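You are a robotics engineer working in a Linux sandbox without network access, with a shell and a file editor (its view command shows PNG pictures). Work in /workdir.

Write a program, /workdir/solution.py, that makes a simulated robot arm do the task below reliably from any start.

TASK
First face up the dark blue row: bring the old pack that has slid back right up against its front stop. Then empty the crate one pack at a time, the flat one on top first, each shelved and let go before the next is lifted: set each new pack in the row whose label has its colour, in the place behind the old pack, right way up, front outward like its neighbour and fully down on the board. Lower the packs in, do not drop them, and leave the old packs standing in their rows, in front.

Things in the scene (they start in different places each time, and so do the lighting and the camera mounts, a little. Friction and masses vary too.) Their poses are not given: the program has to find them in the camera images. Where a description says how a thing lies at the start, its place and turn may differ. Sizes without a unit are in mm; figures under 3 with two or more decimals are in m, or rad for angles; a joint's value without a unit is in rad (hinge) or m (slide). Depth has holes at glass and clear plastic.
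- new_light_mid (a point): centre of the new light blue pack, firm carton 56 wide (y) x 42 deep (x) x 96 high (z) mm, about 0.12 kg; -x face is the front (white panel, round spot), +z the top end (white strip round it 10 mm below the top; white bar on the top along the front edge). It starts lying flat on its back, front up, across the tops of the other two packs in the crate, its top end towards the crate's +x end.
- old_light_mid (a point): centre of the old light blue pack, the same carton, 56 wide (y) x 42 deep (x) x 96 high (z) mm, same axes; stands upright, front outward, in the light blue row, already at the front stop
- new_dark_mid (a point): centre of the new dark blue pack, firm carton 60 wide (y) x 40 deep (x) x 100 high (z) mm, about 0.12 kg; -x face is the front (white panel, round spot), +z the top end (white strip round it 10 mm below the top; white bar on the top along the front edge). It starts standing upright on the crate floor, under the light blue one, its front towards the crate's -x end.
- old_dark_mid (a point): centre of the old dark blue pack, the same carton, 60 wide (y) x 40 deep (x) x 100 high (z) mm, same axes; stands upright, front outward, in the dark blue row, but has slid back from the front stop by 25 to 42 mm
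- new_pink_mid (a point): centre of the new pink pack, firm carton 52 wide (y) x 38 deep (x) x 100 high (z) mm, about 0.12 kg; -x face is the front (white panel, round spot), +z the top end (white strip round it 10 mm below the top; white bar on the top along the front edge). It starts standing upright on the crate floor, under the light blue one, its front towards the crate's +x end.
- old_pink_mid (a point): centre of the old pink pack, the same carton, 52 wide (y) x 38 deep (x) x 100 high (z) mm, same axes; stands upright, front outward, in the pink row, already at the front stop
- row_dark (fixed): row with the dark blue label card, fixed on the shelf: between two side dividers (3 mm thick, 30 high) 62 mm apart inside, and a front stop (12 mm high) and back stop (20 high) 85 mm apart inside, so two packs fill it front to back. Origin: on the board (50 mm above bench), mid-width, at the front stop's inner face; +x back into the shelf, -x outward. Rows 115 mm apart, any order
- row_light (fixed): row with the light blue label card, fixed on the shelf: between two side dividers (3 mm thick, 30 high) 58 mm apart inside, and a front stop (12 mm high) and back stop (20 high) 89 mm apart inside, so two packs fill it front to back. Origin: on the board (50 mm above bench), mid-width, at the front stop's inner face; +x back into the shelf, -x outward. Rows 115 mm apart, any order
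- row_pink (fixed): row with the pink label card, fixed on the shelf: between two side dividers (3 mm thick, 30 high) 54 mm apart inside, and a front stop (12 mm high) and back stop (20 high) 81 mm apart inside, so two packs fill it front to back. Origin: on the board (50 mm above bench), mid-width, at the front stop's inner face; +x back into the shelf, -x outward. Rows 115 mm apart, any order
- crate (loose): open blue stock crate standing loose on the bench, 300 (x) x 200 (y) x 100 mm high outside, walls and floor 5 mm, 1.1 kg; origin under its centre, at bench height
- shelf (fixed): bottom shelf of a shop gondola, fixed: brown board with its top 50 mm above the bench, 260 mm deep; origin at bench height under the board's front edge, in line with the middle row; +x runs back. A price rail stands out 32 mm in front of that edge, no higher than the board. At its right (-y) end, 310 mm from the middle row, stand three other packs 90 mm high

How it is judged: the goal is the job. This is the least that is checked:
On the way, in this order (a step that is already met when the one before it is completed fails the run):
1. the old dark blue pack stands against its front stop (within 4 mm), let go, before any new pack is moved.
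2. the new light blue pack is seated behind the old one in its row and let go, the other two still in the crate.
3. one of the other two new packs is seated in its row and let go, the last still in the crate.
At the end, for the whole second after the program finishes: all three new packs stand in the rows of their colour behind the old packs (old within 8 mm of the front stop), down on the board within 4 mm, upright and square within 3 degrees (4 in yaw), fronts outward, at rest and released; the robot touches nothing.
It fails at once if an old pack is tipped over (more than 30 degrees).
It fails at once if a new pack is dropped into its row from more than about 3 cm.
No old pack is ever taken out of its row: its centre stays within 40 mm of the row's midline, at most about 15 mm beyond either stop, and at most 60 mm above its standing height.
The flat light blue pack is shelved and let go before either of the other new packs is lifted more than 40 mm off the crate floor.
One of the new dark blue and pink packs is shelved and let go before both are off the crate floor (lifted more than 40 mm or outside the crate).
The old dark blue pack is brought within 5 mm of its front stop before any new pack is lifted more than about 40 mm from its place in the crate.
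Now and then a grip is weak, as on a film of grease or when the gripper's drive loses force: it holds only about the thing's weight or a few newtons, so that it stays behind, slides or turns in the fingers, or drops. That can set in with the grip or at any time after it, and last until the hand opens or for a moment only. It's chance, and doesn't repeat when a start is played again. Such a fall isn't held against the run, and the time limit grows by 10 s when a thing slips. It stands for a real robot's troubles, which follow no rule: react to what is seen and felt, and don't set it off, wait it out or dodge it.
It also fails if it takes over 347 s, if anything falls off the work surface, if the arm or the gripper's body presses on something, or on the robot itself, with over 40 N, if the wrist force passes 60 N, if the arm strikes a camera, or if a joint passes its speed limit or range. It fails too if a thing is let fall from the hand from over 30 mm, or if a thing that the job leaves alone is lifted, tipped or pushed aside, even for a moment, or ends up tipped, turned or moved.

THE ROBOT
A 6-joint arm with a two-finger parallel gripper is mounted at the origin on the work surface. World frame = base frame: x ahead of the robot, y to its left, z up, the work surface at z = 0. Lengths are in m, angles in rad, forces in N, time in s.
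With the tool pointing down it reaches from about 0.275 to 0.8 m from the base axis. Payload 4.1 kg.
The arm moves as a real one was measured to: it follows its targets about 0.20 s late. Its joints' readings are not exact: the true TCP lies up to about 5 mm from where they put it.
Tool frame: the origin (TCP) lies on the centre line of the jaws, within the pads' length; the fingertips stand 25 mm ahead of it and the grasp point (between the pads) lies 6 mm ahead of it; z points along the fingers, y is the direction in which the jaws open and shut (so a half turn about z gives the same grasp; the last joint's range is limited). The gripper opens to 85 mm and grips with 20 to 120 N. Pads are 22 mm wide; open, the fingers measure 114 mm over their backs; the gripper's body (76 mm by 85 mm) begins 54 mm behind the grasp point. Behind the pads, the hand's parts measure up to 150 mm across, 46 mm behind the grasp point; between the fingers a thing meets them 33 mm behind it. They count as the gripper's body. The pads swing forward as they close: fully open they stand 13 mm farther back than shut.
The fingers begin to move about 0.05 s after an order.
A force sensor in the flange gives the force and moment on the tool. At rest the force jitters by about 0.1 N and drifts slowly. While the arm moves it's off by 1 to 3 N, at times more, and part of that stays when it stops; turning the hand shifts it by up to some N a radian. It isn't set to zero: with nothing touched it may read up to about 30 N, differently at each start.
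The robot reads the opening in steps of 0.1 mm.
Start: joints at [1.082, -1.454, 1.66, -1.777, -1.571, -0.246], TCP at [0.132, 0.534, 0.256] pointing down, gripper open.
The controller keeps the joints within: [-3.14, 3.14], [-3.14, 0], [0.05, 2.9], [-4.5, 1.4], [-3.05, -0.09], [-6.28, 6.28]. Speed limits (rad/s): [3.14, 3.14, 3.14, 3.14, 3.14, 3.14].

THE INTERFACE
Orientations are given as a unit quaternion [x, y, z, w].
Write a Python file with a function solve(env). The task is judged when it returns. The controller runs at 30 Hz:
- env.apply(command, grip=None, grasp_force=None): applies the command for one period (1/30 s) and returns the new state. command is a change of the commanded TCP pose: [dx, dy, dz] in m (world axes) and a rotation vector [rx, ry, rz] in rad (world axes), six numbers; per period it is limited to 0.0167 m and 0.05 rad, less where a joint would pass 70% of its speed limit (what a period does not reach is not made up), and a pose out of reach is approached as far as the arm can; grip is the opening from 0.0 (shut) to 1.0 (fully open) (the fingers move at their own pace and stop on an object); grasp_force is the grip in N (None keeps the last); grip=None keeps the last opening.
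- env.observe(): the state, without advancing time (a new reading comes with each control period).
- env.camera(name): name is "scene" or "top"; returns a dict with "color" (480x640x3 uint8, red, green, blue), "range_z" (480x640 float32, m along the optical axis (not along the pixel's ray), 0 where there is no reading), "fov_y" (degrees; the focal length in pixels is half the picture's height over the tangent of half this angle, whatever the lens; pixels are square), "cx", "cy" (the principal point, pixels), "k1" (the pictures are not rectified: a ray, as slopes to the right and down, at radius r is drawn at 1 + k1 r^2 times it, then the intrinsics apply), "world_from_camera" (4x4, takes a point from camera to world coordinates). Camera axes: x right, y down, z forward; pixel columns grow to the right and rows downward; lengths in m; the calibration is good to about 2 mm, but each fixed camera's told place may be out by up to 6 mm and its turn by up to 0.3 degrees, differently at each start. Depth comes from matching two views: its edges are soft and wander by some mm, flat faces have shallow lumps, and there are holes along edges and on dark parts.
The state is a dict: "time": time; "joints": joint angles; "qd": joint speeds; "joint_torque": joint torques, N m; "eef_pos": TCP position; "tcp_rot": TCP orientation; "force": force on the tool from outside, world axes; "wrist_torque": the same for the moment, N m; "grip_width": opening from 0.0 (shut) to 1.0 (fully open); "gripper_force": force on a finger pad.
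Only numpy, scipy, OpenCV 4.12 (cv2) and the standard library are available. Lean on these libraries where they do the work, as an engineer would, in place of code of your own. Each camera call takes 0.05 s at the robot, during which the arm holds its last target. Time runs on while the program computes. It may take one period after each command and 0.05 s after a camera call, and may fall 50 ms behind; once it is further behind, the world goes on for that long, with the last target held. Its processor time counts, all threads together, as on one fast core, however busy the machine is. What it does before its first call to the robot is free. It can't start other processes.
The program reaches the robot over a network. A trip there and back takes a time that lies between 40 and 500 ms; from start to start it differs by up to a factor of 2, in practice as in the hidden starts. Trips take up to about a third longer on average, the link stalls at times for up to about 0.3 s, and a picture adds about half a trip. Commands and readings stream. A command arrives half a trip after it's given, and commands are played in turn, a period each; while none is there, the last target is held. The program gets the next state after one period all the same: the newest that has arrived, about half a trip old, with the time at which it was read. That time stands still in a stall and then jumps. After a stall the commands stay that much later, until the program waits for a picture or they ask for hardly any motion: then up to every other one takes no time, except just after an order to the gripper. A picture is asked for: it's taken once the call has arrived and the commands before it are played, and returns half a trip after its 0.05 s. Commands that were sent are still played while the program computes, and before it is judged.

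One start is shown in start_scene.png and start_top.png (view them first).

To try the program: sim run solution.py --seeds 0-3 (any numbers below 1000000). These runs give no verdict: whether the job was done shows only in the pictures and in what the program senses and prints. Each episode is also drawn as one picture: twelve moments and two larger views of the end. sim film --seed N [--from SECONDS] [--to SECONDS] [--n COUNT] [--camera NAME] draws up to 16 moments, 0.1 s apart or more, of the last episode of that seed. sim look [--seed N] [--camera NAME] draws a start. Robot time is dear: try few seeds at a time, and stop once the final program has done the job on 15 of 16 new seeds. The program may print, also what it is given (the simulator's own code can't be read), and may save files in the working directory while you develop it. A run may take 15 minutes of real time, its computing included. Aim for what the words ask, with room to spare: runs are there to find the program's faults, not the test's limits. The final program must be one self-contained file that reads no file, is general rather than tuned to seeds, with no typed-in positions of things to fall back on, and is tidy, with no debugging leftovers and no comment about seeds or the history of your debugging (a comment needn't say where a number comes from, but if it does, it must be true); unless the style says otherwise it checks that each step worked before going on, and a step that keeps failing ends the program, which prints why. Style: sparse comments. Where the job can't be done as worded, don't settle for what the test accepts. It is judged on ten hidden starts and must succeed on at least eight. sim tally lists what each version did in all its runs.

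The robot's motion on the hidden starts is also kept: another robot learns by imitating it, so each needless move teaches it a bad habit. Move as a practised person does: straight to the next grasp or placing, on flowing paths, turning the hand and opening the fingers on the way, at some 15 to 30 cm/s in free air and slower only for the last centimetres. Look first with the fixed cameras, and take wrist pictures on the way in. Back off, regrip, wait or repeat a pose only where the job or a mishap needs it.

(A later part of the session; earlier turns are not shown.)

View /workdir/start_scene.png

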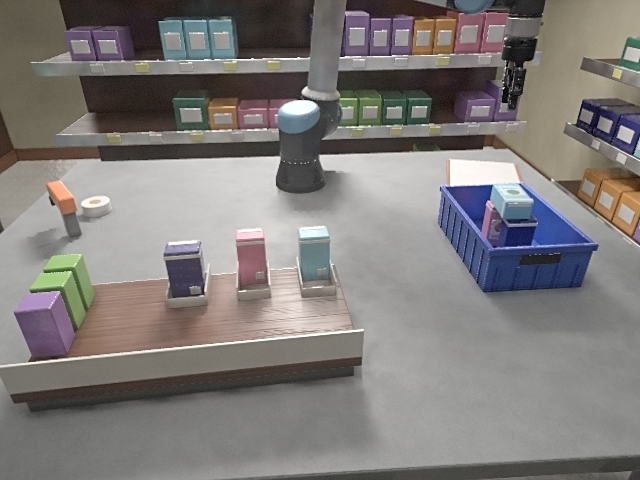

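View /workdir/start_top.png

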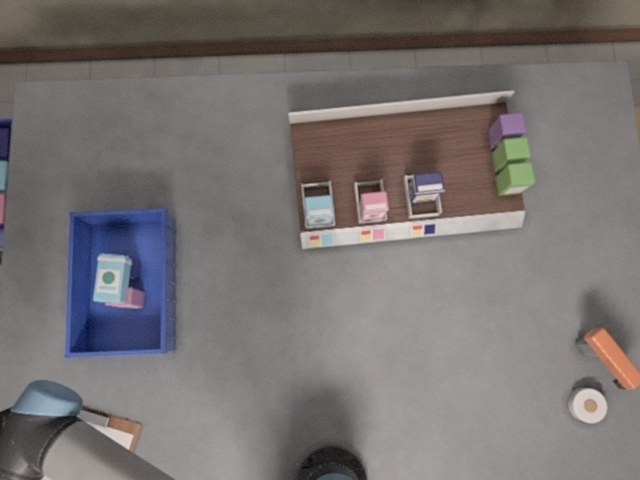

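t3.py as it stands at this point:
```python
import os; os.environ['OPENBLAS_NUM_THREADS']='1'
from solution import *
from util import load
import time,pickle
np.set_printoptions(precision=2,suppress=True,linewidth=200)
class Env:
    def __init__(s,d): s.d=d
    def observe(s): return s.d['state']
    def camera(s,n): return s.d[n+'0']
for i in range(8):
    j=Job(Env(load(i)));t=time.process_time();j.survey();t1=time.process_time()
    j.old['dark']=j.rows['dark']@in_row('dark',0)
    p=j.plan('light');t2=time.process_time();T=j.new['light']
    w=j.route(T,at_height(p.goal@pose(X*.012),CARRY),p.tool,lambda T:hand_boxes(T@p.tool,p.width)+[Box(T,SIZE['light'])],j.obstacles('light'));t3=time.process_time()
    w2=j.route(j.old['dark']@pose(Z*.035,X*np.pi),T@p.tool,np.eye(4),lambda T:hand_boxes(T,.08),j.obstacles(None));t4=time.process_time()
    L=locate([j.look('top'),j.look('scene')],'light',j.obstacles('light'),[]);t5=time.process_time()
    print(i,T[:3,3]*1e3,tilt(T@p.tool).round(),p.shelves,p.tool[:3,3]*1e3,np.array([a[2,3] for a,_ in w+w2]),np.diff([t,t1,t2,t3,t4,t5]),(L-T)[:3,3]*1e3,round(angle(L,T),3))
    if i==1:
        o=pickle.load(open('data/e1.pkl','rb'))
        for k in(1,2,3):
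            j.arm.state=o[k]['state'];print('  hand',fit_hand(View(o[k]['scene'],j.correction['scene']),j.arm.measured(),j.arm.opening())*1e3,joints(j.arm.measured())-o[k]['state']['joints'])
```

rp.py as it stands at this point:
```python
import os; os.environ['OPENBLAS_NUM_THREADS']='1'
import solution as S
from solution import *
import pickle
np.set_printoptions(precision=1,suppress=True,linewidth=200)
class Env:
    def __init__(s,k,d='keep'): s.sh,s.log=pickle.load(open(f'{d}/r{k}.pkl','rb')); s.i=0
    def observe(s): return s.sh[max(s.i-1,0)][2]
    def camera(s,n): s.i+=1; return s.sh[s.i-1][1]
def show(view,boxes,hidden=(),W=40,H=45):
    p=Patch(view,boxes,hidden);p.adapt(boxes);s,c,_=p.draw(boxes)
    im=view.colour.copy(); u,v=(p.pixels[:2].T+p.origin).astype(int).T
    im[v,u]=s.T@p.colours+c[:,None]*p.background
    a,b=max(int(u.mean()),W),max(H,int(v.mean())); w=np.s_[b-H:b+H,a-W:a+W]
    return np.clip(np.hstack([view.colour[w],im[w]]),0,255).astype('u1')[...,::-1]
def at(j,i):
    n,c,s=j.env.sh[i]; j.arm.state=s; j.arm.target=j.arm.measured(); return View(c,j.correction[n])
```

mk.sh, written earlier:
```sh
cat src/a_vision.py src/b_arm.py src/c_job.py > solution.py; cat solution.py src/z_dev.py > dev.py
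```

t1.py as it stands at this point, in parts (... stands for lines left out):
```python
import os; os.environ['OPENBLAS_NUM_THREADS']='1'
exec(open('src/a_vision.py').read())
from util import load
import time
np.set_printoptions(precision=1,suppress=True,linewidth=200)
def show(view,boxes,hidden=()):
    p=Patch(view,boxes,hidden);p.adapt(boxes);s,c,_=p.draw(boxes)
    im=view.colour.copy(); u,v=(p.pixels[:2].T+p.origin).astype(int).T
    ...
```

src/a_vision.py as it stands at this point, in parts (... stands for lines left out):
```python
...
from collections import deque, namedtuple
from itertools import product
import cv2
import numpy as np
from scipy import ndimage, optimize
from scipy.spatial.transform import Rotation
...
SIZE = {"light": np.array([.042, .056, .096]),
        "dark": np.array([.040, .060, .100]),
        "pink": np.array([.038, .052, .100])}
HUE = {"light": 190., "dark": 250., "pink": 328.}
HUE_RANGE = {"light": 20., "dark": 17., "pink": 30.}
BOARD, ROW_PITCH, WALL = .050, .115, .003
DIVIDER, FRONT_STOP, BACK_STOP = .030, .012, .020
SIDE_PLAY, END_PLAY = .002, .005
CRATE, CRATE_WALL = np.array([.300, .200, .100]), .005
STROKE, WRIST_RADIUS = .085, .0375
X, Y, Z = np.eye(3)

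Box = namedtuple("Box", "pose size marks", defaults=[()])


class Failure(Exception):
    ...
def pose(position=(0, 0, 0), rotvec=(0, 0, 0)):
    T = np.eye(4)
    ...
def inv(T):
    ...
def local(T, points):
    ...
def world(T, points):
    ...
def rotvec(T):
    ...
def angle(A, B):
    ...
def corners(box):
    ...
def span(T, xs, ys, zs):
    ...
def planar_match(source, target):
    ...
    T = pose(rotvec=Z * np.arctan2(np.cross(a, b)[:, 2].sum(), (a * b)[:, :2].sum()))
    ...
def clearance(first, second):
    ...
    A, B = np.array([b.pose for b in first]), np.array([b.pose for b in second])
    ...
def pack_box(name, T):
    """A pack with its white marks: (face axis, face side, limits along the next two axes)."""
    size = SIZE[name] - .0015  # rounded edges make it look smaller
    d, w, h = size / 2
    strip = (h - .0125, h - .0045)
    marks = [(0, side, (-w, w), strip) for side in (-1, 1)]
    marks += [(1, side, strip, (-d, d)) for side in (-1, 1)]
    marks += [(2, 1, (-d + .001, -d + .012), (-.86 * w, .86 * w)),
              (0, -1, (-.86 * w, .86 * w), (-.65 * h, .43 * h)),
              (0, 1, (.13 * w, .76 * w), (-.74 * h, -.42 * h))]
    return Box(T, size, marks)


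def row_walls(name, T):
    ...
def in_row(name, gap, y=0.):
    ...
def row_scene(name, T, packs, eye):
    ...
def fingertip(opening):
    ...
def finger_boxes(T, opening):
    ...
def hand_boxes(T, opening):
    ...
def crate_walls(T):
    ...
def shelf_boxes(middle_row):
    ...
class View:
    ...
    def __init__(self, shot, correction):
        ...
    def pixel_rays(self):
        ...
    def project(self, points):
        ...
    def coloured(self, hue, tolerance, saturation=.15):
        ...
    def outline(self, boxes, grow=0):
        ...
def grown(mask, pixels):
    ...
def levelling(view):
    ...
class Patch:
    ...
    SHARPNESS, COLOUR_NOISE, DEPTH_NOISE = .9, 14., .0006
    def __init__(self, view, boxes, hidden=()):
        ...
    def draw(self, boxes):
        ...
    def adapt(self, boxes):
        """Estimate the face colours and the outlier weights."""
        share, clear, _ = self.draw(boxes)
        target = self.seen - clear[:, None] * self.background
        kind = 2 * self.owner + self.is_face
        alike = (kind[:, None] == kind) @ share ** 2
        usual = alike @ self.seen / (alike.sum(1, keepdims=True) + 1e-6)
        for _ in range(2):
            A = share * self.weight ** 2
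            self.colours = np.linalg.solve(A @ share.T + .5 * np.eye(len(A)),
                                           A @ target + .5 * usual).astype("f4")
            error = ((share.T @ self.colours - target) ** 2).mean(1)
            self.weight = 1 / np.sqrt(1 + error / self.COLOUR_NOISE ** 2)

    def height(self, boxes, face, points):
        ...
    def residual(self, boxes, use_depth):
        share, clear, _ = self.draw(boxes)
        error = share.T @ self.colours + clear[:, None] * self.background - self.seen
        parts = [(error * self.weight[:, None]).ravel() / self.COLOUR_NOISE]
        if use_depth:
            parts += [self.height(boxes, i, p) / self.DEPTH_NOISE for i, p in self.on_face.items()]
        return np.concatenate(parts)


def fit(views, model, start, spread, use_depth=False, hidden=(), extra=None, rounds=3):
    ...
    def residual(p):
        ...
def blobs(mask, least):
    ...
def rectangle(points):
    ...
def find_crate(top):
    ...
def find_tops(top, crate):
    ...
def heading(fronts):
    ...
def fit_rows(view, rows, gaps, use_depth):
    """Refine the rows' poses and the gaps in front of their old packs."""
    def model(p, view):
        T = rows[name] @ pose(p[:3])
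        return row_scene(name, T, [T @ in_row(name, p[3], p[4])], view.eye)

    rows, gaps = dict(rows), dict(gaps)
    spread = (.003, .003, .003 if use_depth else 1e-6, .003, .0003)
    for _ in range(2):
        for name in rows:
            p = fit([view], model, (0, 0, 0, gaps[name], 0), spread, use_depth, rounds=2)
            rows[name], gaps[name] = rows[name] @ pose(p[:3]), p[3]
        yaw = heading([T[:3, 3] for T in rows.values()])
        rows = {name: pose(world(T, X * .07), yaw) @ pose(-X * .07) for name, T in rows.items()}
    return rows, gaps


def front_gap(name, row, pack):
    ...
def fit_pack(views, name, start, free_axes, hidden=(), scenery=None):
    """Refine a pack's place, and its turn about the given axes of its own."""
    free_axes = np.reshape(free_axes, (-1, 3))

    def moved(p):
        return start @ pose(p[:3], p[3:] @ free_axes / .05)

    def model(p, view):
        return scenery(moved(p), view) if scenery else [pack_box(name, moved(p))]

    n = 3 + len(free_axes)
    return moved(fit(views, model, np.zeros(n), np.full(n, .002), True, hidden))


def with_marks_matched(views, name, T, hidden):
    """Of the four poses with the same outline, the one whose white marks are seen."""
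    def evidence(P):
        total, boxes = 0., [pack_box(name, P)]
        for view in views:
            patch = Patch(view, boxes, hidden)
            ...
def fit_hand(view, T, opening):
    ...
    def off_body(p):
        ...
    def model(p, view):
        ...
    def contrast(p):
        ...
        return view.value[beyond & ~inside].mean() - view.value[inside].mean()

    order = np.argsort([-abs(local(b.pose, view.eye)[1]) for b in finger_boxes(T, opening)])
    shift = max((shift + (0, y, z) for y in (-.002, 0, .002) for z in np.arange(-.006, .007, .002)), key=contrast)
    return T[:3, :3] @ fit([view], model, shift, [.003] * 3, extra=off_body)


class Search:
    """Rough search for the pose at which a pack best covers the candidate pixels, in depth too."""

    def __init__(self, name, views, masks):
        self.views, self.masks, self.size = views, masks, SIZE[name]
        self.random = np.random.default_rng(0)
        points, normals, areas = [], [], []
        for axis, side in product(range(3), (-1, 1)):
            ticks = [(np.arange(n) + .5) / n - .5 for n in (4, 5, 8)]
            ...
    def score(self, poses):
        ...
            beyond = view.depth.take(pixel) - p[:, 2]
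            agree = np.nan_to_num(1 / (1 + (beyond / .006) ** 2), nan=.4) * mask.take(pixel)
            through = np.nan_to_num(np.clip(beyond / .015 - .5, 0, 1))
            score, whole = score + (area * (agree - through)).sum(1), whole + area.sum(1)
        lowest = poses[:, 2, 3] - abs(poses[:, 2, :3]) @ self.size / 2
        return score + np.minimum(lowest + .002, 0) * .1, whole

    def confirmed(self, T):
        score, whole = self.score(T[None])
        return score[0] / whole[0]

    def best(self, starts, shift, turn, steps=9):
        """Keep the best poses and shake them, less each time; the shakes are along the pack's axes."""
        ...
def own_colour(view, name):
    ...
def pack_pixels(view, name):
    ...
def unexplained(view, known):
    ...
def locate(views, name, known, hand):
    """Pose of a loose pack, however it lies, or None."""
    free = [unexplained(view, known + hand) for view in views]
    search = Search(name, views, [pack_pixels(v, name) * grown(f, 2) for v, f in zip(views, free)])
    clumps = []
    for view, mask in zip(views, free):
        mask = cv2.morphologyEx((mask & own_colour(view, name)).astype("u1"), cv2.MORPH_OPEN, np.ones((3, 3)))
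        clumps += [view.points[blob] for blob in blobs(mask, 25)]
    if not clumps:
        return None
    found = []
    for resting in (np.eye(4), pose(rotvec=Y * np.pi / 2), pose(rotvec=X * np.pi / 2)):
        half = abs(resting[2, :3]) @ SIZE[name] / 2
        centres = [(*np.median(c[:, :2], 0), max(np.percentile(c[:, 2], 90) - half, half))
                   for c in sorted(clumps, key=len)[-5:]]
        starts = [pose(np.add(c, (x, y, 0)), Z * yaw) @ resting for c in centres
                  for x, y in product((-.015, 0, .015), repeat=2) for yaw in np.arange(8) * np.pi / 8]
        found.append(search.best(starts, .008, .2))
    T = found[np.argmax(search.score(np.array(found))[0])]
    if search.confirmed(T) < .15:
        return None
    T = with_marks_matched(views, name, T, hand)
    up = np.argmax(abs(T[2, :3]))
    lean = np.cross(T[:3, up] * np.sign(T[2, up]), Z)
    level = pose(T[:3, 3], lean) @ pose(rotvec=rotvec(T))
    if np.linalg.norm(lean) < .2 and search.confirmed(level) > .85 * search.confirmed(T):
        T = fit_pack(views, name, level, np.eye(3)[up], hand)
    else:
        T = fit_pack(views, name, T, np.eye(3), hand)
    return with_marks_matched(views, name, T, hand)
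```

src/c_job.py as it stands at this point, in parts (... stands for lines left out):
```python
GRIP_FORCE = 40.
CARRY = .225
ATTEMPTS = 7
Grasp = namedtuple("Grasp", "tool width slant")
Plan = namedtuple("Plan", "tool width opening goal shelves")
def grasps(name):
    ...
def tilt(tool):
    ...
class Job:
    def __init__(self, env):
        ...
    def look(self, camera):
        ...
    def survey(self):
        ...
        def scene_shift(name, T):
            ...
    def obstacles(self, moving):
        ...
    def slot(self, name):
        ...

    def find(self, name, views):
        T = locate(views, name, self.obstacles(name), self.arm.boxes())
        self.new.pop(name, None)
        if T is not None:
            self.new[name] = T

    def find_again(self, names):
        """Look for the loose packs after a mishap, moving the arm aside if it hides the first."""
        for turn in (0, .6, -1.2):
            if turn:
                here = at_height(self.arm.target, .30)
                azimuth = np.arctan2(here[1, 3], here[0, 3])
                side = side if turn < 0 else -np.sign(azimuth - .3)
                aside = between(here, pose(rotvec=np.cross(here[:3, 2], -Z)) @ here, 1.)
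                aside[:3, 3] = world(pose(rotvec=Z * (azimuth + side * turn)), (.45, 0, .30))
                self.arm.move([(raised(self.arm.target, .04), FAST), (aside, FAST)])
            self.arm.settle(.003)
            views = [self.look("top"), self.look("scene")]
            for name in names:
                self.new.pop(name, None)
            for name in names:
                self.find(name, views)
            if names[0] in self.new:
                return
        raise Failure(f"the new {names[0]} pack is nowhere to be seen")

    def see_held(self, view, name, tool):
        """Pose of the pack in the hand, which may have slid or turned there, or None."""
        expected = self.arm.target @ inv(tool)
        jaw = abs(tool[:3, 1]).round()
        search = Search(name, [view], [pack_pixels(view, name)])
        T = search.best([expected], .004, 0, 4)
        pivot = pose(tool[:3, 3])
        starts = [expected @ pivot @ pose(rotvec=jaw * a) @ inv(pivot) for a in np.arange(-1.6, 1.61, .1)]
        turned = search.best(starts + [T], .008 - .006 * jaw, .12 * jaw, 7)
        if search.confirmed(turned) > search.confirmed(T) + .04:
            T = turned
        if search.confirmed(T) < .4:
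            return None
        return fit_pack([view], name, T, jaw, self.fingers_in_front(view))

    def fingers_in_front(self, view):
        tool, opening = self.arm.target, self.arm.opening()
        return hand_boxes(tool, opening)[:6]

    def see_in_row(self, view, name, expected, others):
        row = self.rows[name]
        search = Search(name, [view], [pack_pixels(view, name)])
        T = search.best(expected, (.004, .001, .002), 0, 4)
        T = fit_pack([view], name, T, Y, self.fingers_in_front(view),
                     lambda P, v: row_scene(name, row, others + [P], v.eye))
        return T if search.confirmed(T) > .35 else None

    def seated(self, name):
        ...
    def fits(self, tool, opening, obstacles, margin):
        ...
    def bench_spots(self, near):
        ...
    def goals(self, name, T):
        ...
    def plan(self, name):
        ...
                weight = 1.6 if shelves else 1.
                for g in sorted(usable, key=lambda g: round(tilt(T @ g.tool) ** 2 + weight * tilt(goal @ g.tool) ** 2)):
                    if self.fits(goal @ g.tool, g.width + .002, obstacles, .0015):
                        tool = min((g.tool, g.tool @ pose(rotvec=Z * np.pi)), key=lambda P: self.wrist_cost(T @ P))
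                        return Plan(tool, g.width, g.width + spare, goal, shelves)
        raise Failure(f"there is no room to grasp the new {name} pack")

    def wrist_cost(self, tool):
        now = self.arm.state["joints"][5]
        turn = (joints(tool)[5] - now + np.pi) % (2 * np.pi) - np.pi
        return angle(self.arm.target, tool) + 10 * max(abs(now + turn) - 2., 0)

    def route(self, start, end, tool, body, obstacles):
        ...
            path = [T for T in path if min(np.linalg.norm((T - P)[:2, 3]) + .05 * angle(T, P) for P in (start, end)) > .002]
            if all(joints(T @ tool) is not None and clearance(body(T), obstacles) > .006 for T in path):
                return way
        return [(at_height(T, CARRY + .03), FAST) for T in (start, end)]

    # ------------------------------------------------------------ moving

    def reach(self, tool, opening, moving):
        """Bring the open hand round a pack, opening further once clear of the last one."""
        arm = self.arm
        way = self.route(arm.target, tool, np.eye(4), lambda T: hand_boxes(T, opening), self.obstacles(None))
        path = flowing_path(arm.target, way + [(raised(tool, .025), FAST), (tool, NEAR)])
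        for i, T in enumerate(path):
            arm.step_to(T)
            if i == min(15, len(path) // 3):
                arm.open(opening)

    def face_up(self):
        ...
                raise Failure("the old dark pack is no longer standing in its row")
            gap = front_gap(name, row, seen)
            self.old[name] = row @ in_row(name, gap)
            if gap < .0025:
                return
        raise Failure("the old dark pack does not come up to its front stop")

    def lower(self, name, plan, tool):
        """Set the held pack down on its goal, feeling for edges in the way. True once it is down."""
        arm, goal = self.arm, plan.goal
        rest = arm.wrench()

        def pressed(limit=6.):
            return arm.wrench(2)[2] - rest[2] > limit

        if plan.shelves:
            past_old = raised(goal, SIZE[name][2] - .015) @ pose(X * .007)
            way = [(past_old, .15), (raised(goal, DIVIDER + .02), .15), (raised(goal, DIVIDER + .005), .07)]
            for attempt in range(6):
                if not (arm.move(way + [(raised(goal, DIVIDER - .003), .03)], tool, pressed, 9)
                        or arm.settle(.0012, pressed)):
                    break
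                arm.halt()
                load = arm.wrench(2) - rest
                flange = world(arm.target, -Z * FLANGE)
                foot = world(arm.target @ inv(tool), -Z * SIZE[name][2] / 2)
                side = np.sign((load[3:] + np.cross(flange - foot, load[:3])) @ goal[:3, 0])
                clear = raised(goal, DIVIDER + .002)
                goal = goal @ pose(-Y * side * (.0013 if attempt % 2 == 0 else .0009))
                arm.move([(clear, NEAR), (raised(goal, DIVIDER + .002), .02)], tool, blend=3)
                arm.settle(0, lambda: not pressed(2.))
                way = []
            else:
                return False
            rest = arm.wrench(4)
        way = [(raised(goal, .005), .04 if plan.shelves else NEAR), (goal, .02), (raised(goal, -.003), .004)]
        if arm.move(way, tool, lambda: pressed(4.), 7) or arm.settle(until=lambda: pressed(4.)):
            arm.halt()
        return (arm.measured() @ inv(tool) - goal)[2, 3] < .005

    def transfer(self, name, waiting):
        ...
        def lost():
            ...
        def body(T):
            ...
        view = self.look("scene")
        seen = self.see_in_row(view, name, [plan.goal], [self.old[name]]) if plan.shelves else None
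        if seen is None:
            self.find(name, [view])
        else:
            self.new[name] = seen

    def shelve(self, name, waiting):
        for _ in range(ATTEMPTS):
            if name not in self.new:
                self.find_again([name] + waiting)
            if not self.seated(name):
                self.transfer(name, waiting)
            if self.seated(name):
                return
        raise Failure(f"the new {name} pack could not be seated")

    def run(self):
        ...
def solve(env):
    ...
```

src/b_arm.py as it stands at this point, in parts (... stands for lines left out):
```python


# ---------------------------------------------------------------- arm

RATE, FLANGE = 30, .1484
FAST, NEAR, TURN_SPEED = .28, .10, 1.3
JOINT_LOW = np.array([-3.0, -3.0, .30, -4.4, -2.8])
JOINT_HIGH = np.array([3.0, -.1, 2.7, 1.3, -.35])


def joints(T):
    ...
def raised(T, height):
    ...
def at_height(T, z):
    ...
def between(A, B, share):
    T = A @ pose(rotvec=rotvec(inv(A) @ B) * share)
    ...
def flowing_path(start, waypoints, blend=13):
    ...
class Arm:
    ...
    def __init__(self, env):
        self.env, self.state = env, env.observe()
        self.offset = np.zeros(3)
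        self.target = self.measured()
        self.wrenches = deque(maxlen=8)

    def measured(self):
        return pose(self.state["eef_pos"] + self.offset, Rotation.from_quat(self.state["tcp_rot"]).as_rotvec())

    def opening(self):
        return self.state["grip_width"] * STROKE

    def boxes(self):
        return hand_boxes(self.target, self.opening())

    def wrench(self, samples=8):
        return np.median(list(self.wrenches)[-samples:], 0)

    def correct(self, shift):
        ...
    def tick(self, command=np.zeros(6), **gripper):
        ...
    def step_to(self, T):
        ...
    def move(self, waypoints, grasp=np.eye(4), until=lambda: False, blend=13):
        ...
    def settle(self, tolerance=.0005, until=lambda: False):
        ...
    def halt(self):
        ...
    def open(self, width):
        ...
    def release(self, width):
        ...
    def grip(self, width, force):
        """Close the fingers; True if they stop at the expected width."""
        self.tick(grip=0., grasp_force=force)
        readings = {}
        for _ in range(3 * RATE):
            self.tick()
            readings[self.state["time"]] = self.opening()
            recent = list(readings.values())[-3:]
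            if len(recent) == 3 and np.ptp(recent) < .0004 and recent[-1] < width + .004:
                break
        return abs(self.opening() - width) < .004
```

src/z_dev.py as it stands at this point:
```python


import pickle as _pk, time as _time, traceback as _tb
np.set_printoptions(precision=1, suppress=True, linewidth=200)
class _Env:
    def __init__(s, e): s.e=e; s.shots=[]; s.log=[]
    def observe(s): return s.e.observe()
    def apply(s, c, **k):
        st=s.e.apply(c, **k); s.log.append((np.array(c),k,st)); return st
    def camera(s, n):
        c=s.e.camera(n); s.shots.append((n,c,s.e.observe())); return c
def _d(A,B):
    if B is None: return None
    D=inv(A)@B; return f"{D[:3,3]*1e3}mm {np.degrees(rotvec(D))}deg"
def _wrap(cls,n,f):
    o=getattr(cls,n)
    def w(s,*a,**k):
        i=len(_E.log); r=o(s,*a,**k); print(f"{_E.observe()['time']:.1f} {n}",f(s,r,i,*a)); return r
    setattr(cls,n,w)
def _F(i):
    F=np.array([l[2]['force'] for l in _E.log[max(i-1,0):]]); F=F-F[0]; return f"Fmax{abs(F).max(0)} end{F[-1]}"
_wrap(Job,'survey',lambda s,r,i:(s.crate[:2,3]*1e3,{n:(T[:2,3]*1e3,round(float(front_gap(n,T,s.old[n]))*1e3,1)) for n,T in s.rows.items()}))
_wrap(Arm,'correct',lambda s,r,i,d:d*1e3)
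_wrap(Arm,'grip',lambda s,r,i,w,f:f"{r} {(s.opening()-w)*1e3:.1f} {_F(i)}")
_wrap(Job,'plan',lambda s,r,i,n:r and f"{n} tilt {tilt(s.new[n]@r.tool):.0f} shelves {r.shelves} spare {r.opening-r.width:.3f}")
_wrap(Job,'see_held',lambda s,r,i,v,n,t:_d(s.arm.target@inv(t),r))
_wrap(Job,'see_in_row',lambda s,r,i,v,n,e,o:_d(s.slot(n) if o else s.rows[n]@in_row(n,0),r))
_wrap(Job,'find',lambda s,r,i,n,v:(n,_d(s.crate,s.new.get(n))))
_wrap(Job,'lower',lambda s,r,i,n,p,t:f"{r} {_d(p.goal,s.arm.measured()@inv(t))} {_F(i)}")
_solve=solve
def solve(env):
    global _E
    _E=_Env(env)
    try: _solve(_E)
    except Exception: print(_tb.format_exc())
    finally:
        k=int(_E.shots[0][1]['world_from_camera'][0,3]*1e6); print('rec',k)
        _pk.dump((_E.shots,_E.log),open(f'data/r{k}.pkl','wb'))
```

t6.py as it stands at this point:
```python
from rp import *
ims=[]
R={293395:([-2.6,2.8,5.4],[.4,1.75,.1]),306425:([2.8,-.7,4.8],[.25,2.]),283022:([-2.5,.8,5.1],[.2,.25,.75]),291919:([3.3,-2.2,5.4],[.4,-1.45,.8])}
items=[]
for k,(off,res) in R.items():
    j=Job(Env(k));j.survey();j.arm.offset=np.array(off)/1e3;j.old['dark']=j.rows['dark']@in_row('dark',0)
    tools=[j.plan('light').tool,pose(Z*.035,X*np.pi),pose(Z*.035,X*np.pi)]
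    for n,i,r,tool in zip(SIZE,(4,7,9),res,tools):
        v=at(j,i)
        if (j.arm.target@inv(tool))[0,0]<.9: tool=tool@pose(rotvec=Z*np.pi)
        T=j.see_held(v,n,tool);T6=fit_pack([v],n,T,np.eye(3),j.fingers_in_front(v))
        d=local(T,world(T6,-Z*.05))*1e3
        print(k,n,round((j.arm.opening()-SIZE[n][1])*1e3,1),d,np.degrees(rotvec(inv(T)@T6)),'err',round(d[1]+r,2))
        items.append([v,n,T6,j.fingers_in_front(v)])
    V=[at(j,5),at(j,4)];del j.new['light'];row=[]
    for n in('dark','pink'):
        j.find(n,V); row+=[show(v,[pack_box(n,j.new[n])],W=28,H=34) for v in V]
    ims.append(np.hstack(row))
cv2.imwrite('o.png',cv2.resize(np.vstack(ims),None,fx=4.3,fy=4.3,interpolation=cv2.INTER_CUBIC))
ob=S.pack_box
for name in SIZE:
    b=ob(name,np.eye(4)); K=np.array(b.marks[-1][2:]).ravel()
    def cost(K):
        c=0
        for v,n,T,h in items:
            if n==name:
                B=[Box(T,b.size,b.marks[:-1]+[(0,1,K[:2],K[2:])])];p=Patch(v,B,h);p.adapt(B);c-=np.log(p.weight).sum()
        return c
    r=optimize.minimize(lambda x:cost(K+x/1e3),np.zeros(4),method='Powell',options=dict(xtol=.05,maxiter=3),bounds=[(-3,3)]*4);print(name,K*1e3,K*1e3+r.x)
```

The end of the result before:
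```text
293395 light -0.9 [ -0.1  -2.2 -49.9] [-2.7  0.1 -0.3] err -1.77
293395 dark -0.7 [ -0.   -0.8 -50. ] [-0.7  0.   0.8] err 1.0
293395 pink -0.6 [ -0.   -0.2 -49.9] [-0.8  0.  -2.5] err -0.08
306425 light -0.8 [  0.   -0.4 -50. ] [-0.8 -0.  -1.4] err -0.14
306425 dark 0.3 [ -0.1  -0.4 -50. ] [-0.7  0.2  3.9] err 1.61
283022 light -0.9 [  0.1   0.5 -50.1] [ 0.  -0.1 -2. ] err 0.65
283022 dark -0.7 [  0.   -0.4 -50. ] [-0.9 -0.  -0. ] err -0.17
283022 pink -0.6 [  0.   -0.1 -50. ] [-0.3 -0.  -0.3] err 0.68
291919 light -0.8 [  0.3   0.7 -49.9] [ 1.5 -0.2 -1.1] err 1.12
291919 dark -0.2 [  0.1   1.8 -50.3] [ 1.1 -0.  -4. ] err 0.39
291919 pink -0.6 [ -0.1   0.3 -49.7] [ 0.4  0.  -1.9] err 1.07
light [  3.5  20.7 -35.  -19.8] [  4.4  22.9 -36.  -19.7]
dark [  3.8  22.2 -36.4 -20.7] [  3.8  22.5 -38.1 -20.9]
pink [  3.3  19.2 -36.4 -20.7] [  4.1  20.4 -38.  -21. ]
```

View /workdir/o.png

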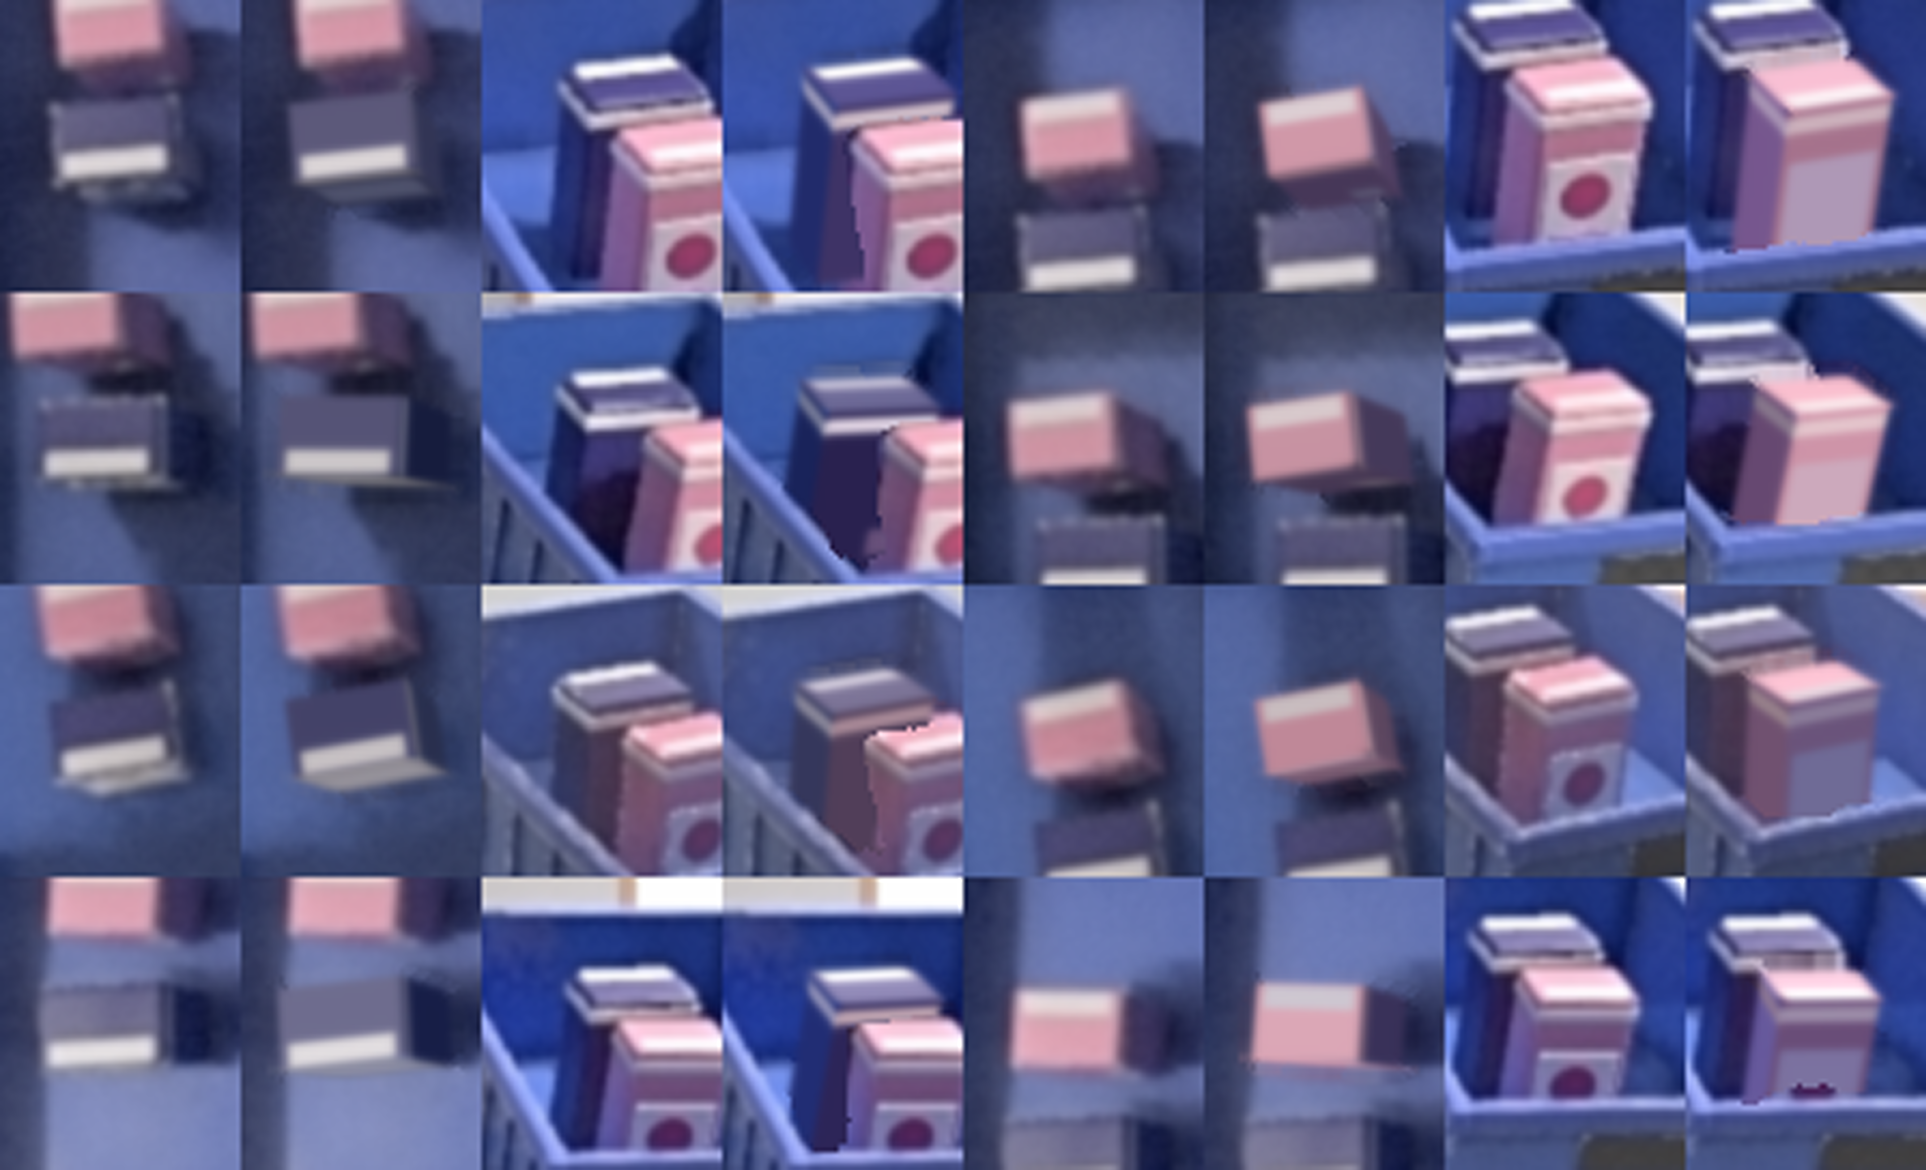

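```bash
cd /workdir; python3 - <<'E'
s=open('src/a_vision.py').read()
def rep(a,b):
    global s
    assert a in s,a
    s=s.replace(a,b)
def cut(a,b,new):
    global s
    i=s.index(a); j=s.index(b,i) if b else len(s); s=s[:i]+new+s[j:]
rep("(0, 1, (.13 * w, .76 * w), (-.74 * h, -.42 * h))","(0, 1, (.15 * w, .8 * w), (-.77 * h, -.42 * h))")
cut("        if use_depth:\n","        return np.concatenate(parts)\n",'''        for face, points in self.on_face.items():
            if use_depth and len(points) > 20:
                # lumps in the depth spoil a face's slope more than its distance
                height = self.height(boxes, face, points)
                noise = self.DEPTH_NOISE * ((points[0] - self.view.eye) ** 2).sum() / .5
                parts.append((.25 * height + .75 * height.mean()) / noise)
''')
rep('''"""Estimate the face colours and the outlier weights."""''','''"""Estimate the face colours and the outlier weights; returns the misfit."""''')
rep('''self.COLOUR_NOISE ** 2)
''','''self.COLOUR_NOISE ** 2)
        return -np.log(self.weight).sum() / max(len(self.weight), 1)
''')
rep("STROKE, WRIST_RADIUS = .085, .0375","STROKE, WRIST_RADIUS = .085, .036")
cut("    def model(p, view):\n        boxes = finger_boxes","\n\nclass Search",'''    def model(p, view):
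        boxes = finger_boxes(T @ pose(p - Z * .004), opening)  # the tips look this much shorter
        return [boxes[i] for i in order]

    order = np.argsort([-abs(local(b.pose, view.eye)[1]) for b in finger_boxes(T, opening)])
    fits = [fit([view], model, shift + Z * z, [.003] * 3, extra=off_body) for z in (-.003, 0, .003)]
    return T[:3, :3] @ min(fits, key=lambda p: Patch(view, model(p, view)).adapt(model(p, view)))
''')
cut("    found = []\n    for resting",None,'''    found = []
    quarter_turns = [pose(rotvec=axis * np.pi / 2) for axis in (0 * X, X, Y)]
    for resting in quarter_turns:
        up = abs(resting[2, :3])
        half = up @ SIZE[name] / 2
        centres = [(*np.median(c[:, :2], 0), max(np.percentile(c[:, 2], 90) - half, half))
                   for c in sorted(clumps, key=len)[-5:]]
        starts = [pose(np.add(c, (x, y, 0)), Z * yaw) @ resting for c in centres
                  for x, y in product((-.015, 0, .015), repeat=2) for yaw in np.arange(8) * np.pi / 8]
        found.append(search.best(starts, .008, .2 * up, 7))
    level = max(found, key=search.value)
    leaning = max((search.best([T], .008, .3, 10) for T in found), key=search.value)
    leaning = search.best([leaning], .004, .1, 6)
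    if search.confirmed(leaning) < .15:
        return None
    if search.value(level) < .9 * search.value(leaning):
        T = fit_pack(views, name, with_marks_matched(views, name, leaning, hand), np.eye(3), hand)
        up = np.argmax(abs(T[2, :3]))
        lean = np.cross(T[:3, up] * np.sign(T[2, up]), Z)
        if np.linalg.norm(lean) > .08:
            return with_marks_matched(views, name, T, hand)
        level = pose(T[:3, 3], lean) @ pose(rotvec=rotvec(T))
    up = abs(level[2, :3]).round()
    T = with_marks_matched(views, name, level, hand)
    T = with_marks_matched(views, name, fit_pack(views, name, T, up, hand), hand)
    if Search(name, views[:1], search.masks).confirmed(T) > .45:
        T = fit_pack(views[:1], name, T, up, hand)
    return T
''')
rep('''    def confirmed(self, T):''','''    def value(self, T):
        return self.score(T[None])[0][0]

    def confirmed(self, T):''')
rep('"""Pose of a loose pack, however it lies, or None."""','"""Pose of a loose pack, however it lies, or None. The first view counts most."""')
open('src/a_vision.py','w').write(s)

s=open('src/c_job.py').read()
cut("    def find_again","    def see_held",'''    def find_again(self, names):
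        """Look for the loose packs after a mishap, moving the arm aside if it hides the first."""
        arm = self.arm
        arm.open(STROKE)
        azimuth = np.arctan2(arm.target[1, 3], arm.target[0, 3])
        turn = -.6 * np.sign(azimuth - .2)
        for aside in (None, azimuth + turn, azimuth - turn):
            if aside is not None:
                T = pose(rotvec=np.cross(arm.target[:3, 2], -Z)) @ arm.target
                T[:3, 3] = .42 * np.cos(aside), .42 * np.sin(aside), .28
                arm.move([(raised(arm.target, .04), FAST), (T, FAST)])
            arm.settle(.01)
            views = [self.look("top"), self.look("scene")]
            for name in names:
                self.new.pop(name, None)
            for name in reversed(names):
                self.find(name, views)
            if names[0] in self.new:
                search = Search(names[0], views, [pack_pixels(view, names[0]) for view in views])
                if aside is not None or search.confirmed(self.new[names[0]]) > .35:
                    return
        raise Failure(f"the new {names[0]} pack is nowhere to be seen")

''')
cut("        return fit_pack([view], name, T, jaw","    def see_in_row",'''        return fit_pack([view], name, T, np.eye(3), self.arm.boxes())

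''')
rep("self.fingers_in_front(view)","self.arm.boxes()[:6]")
rep("T, np.eye(3), self.arm.boxes())","T, np.eye(3), self.arm.boxes()[:6])")
cut("    def lower(","    def shelve",'''    def lower(self, name, tool, goal, shelves):
        """Set the held pack down on its goal, feeling for the dividers. True once it is down."""
        arm = self.arm
        for _ in range(3):
            arm.tick()
        rest = arm.wrench(3)

        def load(samples):
            return arm.wrench(samples) - rest

        def caught():
            return arm.lost() or load(6)[2] > 6 or np.linalg.norm(load(1)[:3]) > 14

        def landed():
            return arm.lost() or load(2)[2] > 4

        if shelves:
            past_old = raised(goal, SIZE[name][2] - .015) @ pose(X * .007)
            way = [(past_old, .15), (raised(goal, DIVIDER + .02), .15), (raised(goal, DIVIDER + .005), .07)]
            for nudge in (.0013, .0009, .0012, .0007, .001, .0006):
                way.append((raised(goal, DIVIDER - .0028), .03))
                if not (arm.move(way, tool, caught, 9) or arm.settle(.0009, caught)):
                    break
                arm.halt()
                if arm.lost() or (arm.target @ inv(tool) - goal)[2, 3] > DIVIDER + .006:
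                    return False
                arm.move([(raised(goal, DIVIDER + .003), NEAR)], tool, blend=3)
                for _ in range(3):
                    arm.tick()
                force, moment = np.split(load(8), 2)
                lever = world(arm.target, -Z * SENSOR) - world(arm.target @ inv(tool), -Z * SIZE[name][2] / 2)
                side = np.sign((moment + np.cross(lever, force)) @ goal[:3, 0])
                goal = goal @ pose(-Y * side * nudge)
                arm.move([(raised(goal, DIVIDER + .003), .02)], tool, blend=3)
                arm.settle(0, lambda: load(4)[2] < 3)
                way = []
            else:
                return False
            rest = rest + np.clip(load(4), -2, 2)
        way = [(raised(goal, .005), .04 if shelves else NEAR), (raised(goal, .0005), .02), (raised(goal, -.003), .004)]
        if arm.move(way, tool, landed, 7) or arm.settle(until=landed):
            arm.halt()
        return not arm.lost() and (arm.measured() @ inv(tool) - goal)[2, 3] < .006

    def carry(self, name, tool, goal, shelves):
        """Take the held pack to just above its goal."""
        arm, start = self.arm, self.arm.target @ inv(tool)
        hover = at_height(goal @ pose(X * .012), CARRY) if shelves else raised(goal, .05)
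        if np.linalg.norm((hover - start)[:2, 3]) < .06 and angle(start, hover) < .3:
            way = [(at_height(start, (start[2, 3] + hover[2, 3]) / 2), .15)]
        else:
            way = [(raised(start, .008), NEAR)] + self.route(
                start, hover, tool, lambda T: hand_boxes(T @ tool, arm.opening()) + [Box(T, SIZE[name])],
                self.obstacles(name))
        if not arm.move(way + [(hover, FAST)], tool, arm.lost):
            arm.settle(.004, arm.lost)

    def transfer(self, name, waiting):
        """Pick the pack and set it down once. Its pose is forgotten if it gets away."""
        arm = self.arm
        tool, width, opening, goal, shelves = self.plan(name)
        self.reach(self.new[name] @ tool, opening)
        del self.new[name]
        arm.settle(.012)
        if not arm.grip(width, GRIP_FORCE):
            arm.release(opening)
            arm.move([(raised(arm.target, .045), NEAR)])
            return
        self.carry(name, tool, goal, shelves)
        for _ in range(ATTEMPTS):
            if arm.lost():
                return
            view = self.look("scene")
            held = self.see_held(view, name, tool)
            if held is None:
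                return
            tool = inv(held) @ arm.target
            if shelves and any(other not in self.new for other in waiting):
                views = [self.look("top"), view]
                for other in waiting:
                    self.find(other, views)
            if not self.fits(goal @ tool, width, self.obstacles(name), -.003):
                goal, shelves = self.other_goal(name, tool, width)
            elif angle(held, goal) < .15 and self.lower(name, tool, goal, shelves):
                break
            if arm.lost():
                arm.move([(at_height(arm.target, max(CARRY, arm.target[2, 3])), FAST)])
            else:
                self.carry(name, tool, goal, shelves)
        else:
            raise Failure(f"something keeps the new {name} pack from going down")
        arm.release(width + .02)
        view = self.look("scene")
        seen = self.see_in_row(view, name, [goal], [self.old[name]]) if shelves else None
        if seen is None:
            self.find(name, [view])
        else:
            self.new[name] = seen

''')
rep("    def wrist_cost",'''    def other_goal(self, name, tool, width):
        """Where a pack that has shifted in the fingers can be put down."""
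        obstacles = self.obstacles(name)
        for goal, shelves in self.goals(name, self.arm.target):
            if angle(self.arm.target, goal @ tool) < 2. and self.fits(goal @ tool, width + .02, obstacles, 0.):
                return goal, shelves
        raise Failure(f"there is nowhere to put down the new {name} pack")

    def wrist_cost''')
rep("def reach(self, tool, opening, moving)","def reach(self, tool, opening)")
open('src/c_job.py','w').write(s)

s=open('src/b_arm.py').read()
rep("RATE, FLANGE = 30, .1484","RATE, FLANGE, SENSOR = 30, .1484, .1484")
rep("        self.wrenches = deque","        self.held_width = 0.\n        self.wrenches = deque")
rep("    def boxes(","    def lost(self):\n        return self.opening() < self.held_width - .006\n\n    def boxes(")
rep("        readings = {}\n","        self.held_width, readings = width, {}\n")
open('src/b_arm.py','w').write(s)
s=open('src/z_dev.py').read()
rep("lambda s,r,i,n,p,t:f\"{r} {_d(p.goal,","lambda s,r,i,n,t,g,sh:f\"{r} {_d(g,")
rep("_solve=solve","_wrap(Job,'carry',lambda s,r,i,*a:'LOST' if s.arm.lost() else '')\n_solve=solve")
rep("r=o(s,*a,**k); print(f\"{_E.observe()['time']:.1f} {n}\",f(s,r,i,*a)); return r","r=o(s,*a,**k); m=f(s,r,i,*a)\n        if str(m): print(f\"{_E.observe()['time']:.1f} {n}\",m)\n        return r")
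open('src/z_dev.py','w').write(s)
E
sh mk.sh; sed -i 's/j.fingers_in_front(v)/j.arm.boxes()[:6]/g; /^ob=S/,$d' t6.py; python3 t6.py >/dev/null; python3 t3.py | cut -c1-250; python3 - <<'E'
from rp import *
np.set_printoptions(precision=3)
for k,ts in ((293395,[(59,71),(88,99)]),(283022,[(48,59),(72,83)]),(291919,[(52.5,64),(80.5,92)])):
    e=Env(k)
    for a,b in ts:
        W=np.array([np.r_[s['force'],s['wrist_torque']] for _,_,s in e.log if a+.7<s['time']<b-1.5]);W=ndimage.uniform_filter1d(W-W.mean(0),5,axis=0)
        print(k,np.linalg.lstsq(W[:,:2],W[:,3:5],rcond=None)[0].ravel(),np.ptp(W,axis=0))
    j=Job(e);j.survey();v=at(j,2);print(fit_hand(v,j.arm.target,j.arm.opening())*1e3)
j=Job(Env(306425));j.survey();v=at(j,2);print(fit_hand(v,j.arm.target,j.arm.opening())*1e3)
E
```

View /workdir/o.png

```text
0 [350.38 287.1  125.61] 55.0 True [ 0.    0.   41.95] [0.17 0.23 0.23 0.23 0.21 0.23 0.23 0.2 ] [0.47 0.08 0.01 0.02 0.23] [ 0.05 -0.05  0.11] 0.003
1 [543.2  366.12 125.64] 40.0 False [-1.33  0.   45.  ] [0.17 0.23 0.23 0.23 0.2  0.23 0.23 0.2 ] [0.46 0.07 0.01 0.02 0.25] [ 0.87 -6.45 -6.32] 1.571
  hand [ 6.85 -0.3   0.85] [-0. -0.  0.  0. -0.  0.]
  hand [ 7.27  0.35 -0.87] [-0.  0. -0.  0.  0.  0.]
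  hand [ 7.86 -0.84 -0.7 ] [-0.  0. -0.  0.  0.  0.]
2 [505.88 263.52 126.2 ] 55.0 True [ 0.    0.   41.95] [0.17 0.23 0.23 0.23 0.2  0.23 0.23 0.2 ] [0.48 0.08 0.01 0.02 0.23] [ 0.15 -0.12  0.13] 0.003
3 [412.07 390.95 126.23] 55.0 True [ 0.    0.   41.95] [0.17 0.23 0.23 0.23 0.21 0.23 0.23 0.2 ] [0.45 0.08 0.02 0.02 0.24] [ 1.43 -7.17 -7.15] 1.571
4 [396.67 264.26 125.77] 55.0 True [ 0.    0.   41.95] [0.17 0.23 0.23 0.23 0.2  0.23 0.23 0.2 ] [0.46 0.07 0.01 0.01 0.26] [-0.01 -0.12  0.03] 0.006
5 [352.63 341.95 126.31] 55.0 True [ 0.    0.   41.95] [0.17 0.23 0.23 0.23 0.2  0.23 0.23 0.2 ] [0.42 0.08 0.01 0.01 0.26] [0.03 0.04 1.82] 0.004
6 [336.75 369.87 126.06] 55.0 True [ 0.    0.   41.95] [0.17 0.23 0.23 0.23 0.21 0.23 0.23 0.2 ] [0.39 0.08 0.02 0.02 0.2 ] [ 0.22 -6.82 -7.3 ] 1.571
7 [410.27 213.37 126.08] 55.0 True [ 0.    0.   41.95] [0.17 0.23 0.23 0.23 0.2  0.23 0.23 0.2 ] [0.43 0.08 0.01 0.02 0.22] [-0.05  0.19 -0.23] 0.004
293395 [-0.009 -0.17   0.311 -0.01 ] [ 2.192 13.26   1.735  4.178  0.594  0.085]
293395 [-0.09  -0.114  0.314 -0.012] [ 1.383 14.133  1.979  4.349  0.316  0.115]
[-1.045  3.259  1.916]
283022 [-0.021 -0.221  0.313 -0.012] [ 2.947 10.809  1.211  3.357  0.864  0.153]
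283022 [ 0.02  -0.221  0.297 -0.024] [3.905 9.471 1.301 2.849 1.065 0.081]
[-0.815  0.666  1.856]
291919 [-0.006 -0.291  0.312 -0.002] [ 5.294 13.473  2.339  4.216  1.535  0.147]
291919 [ 0.01  -0.313  0.305  0.008] [ 6.039 13.378  3.682  4.136  1.888  0.16 ]
[ 4.94  -2.098  2.269]
[4.36  0.06  0.765]
```

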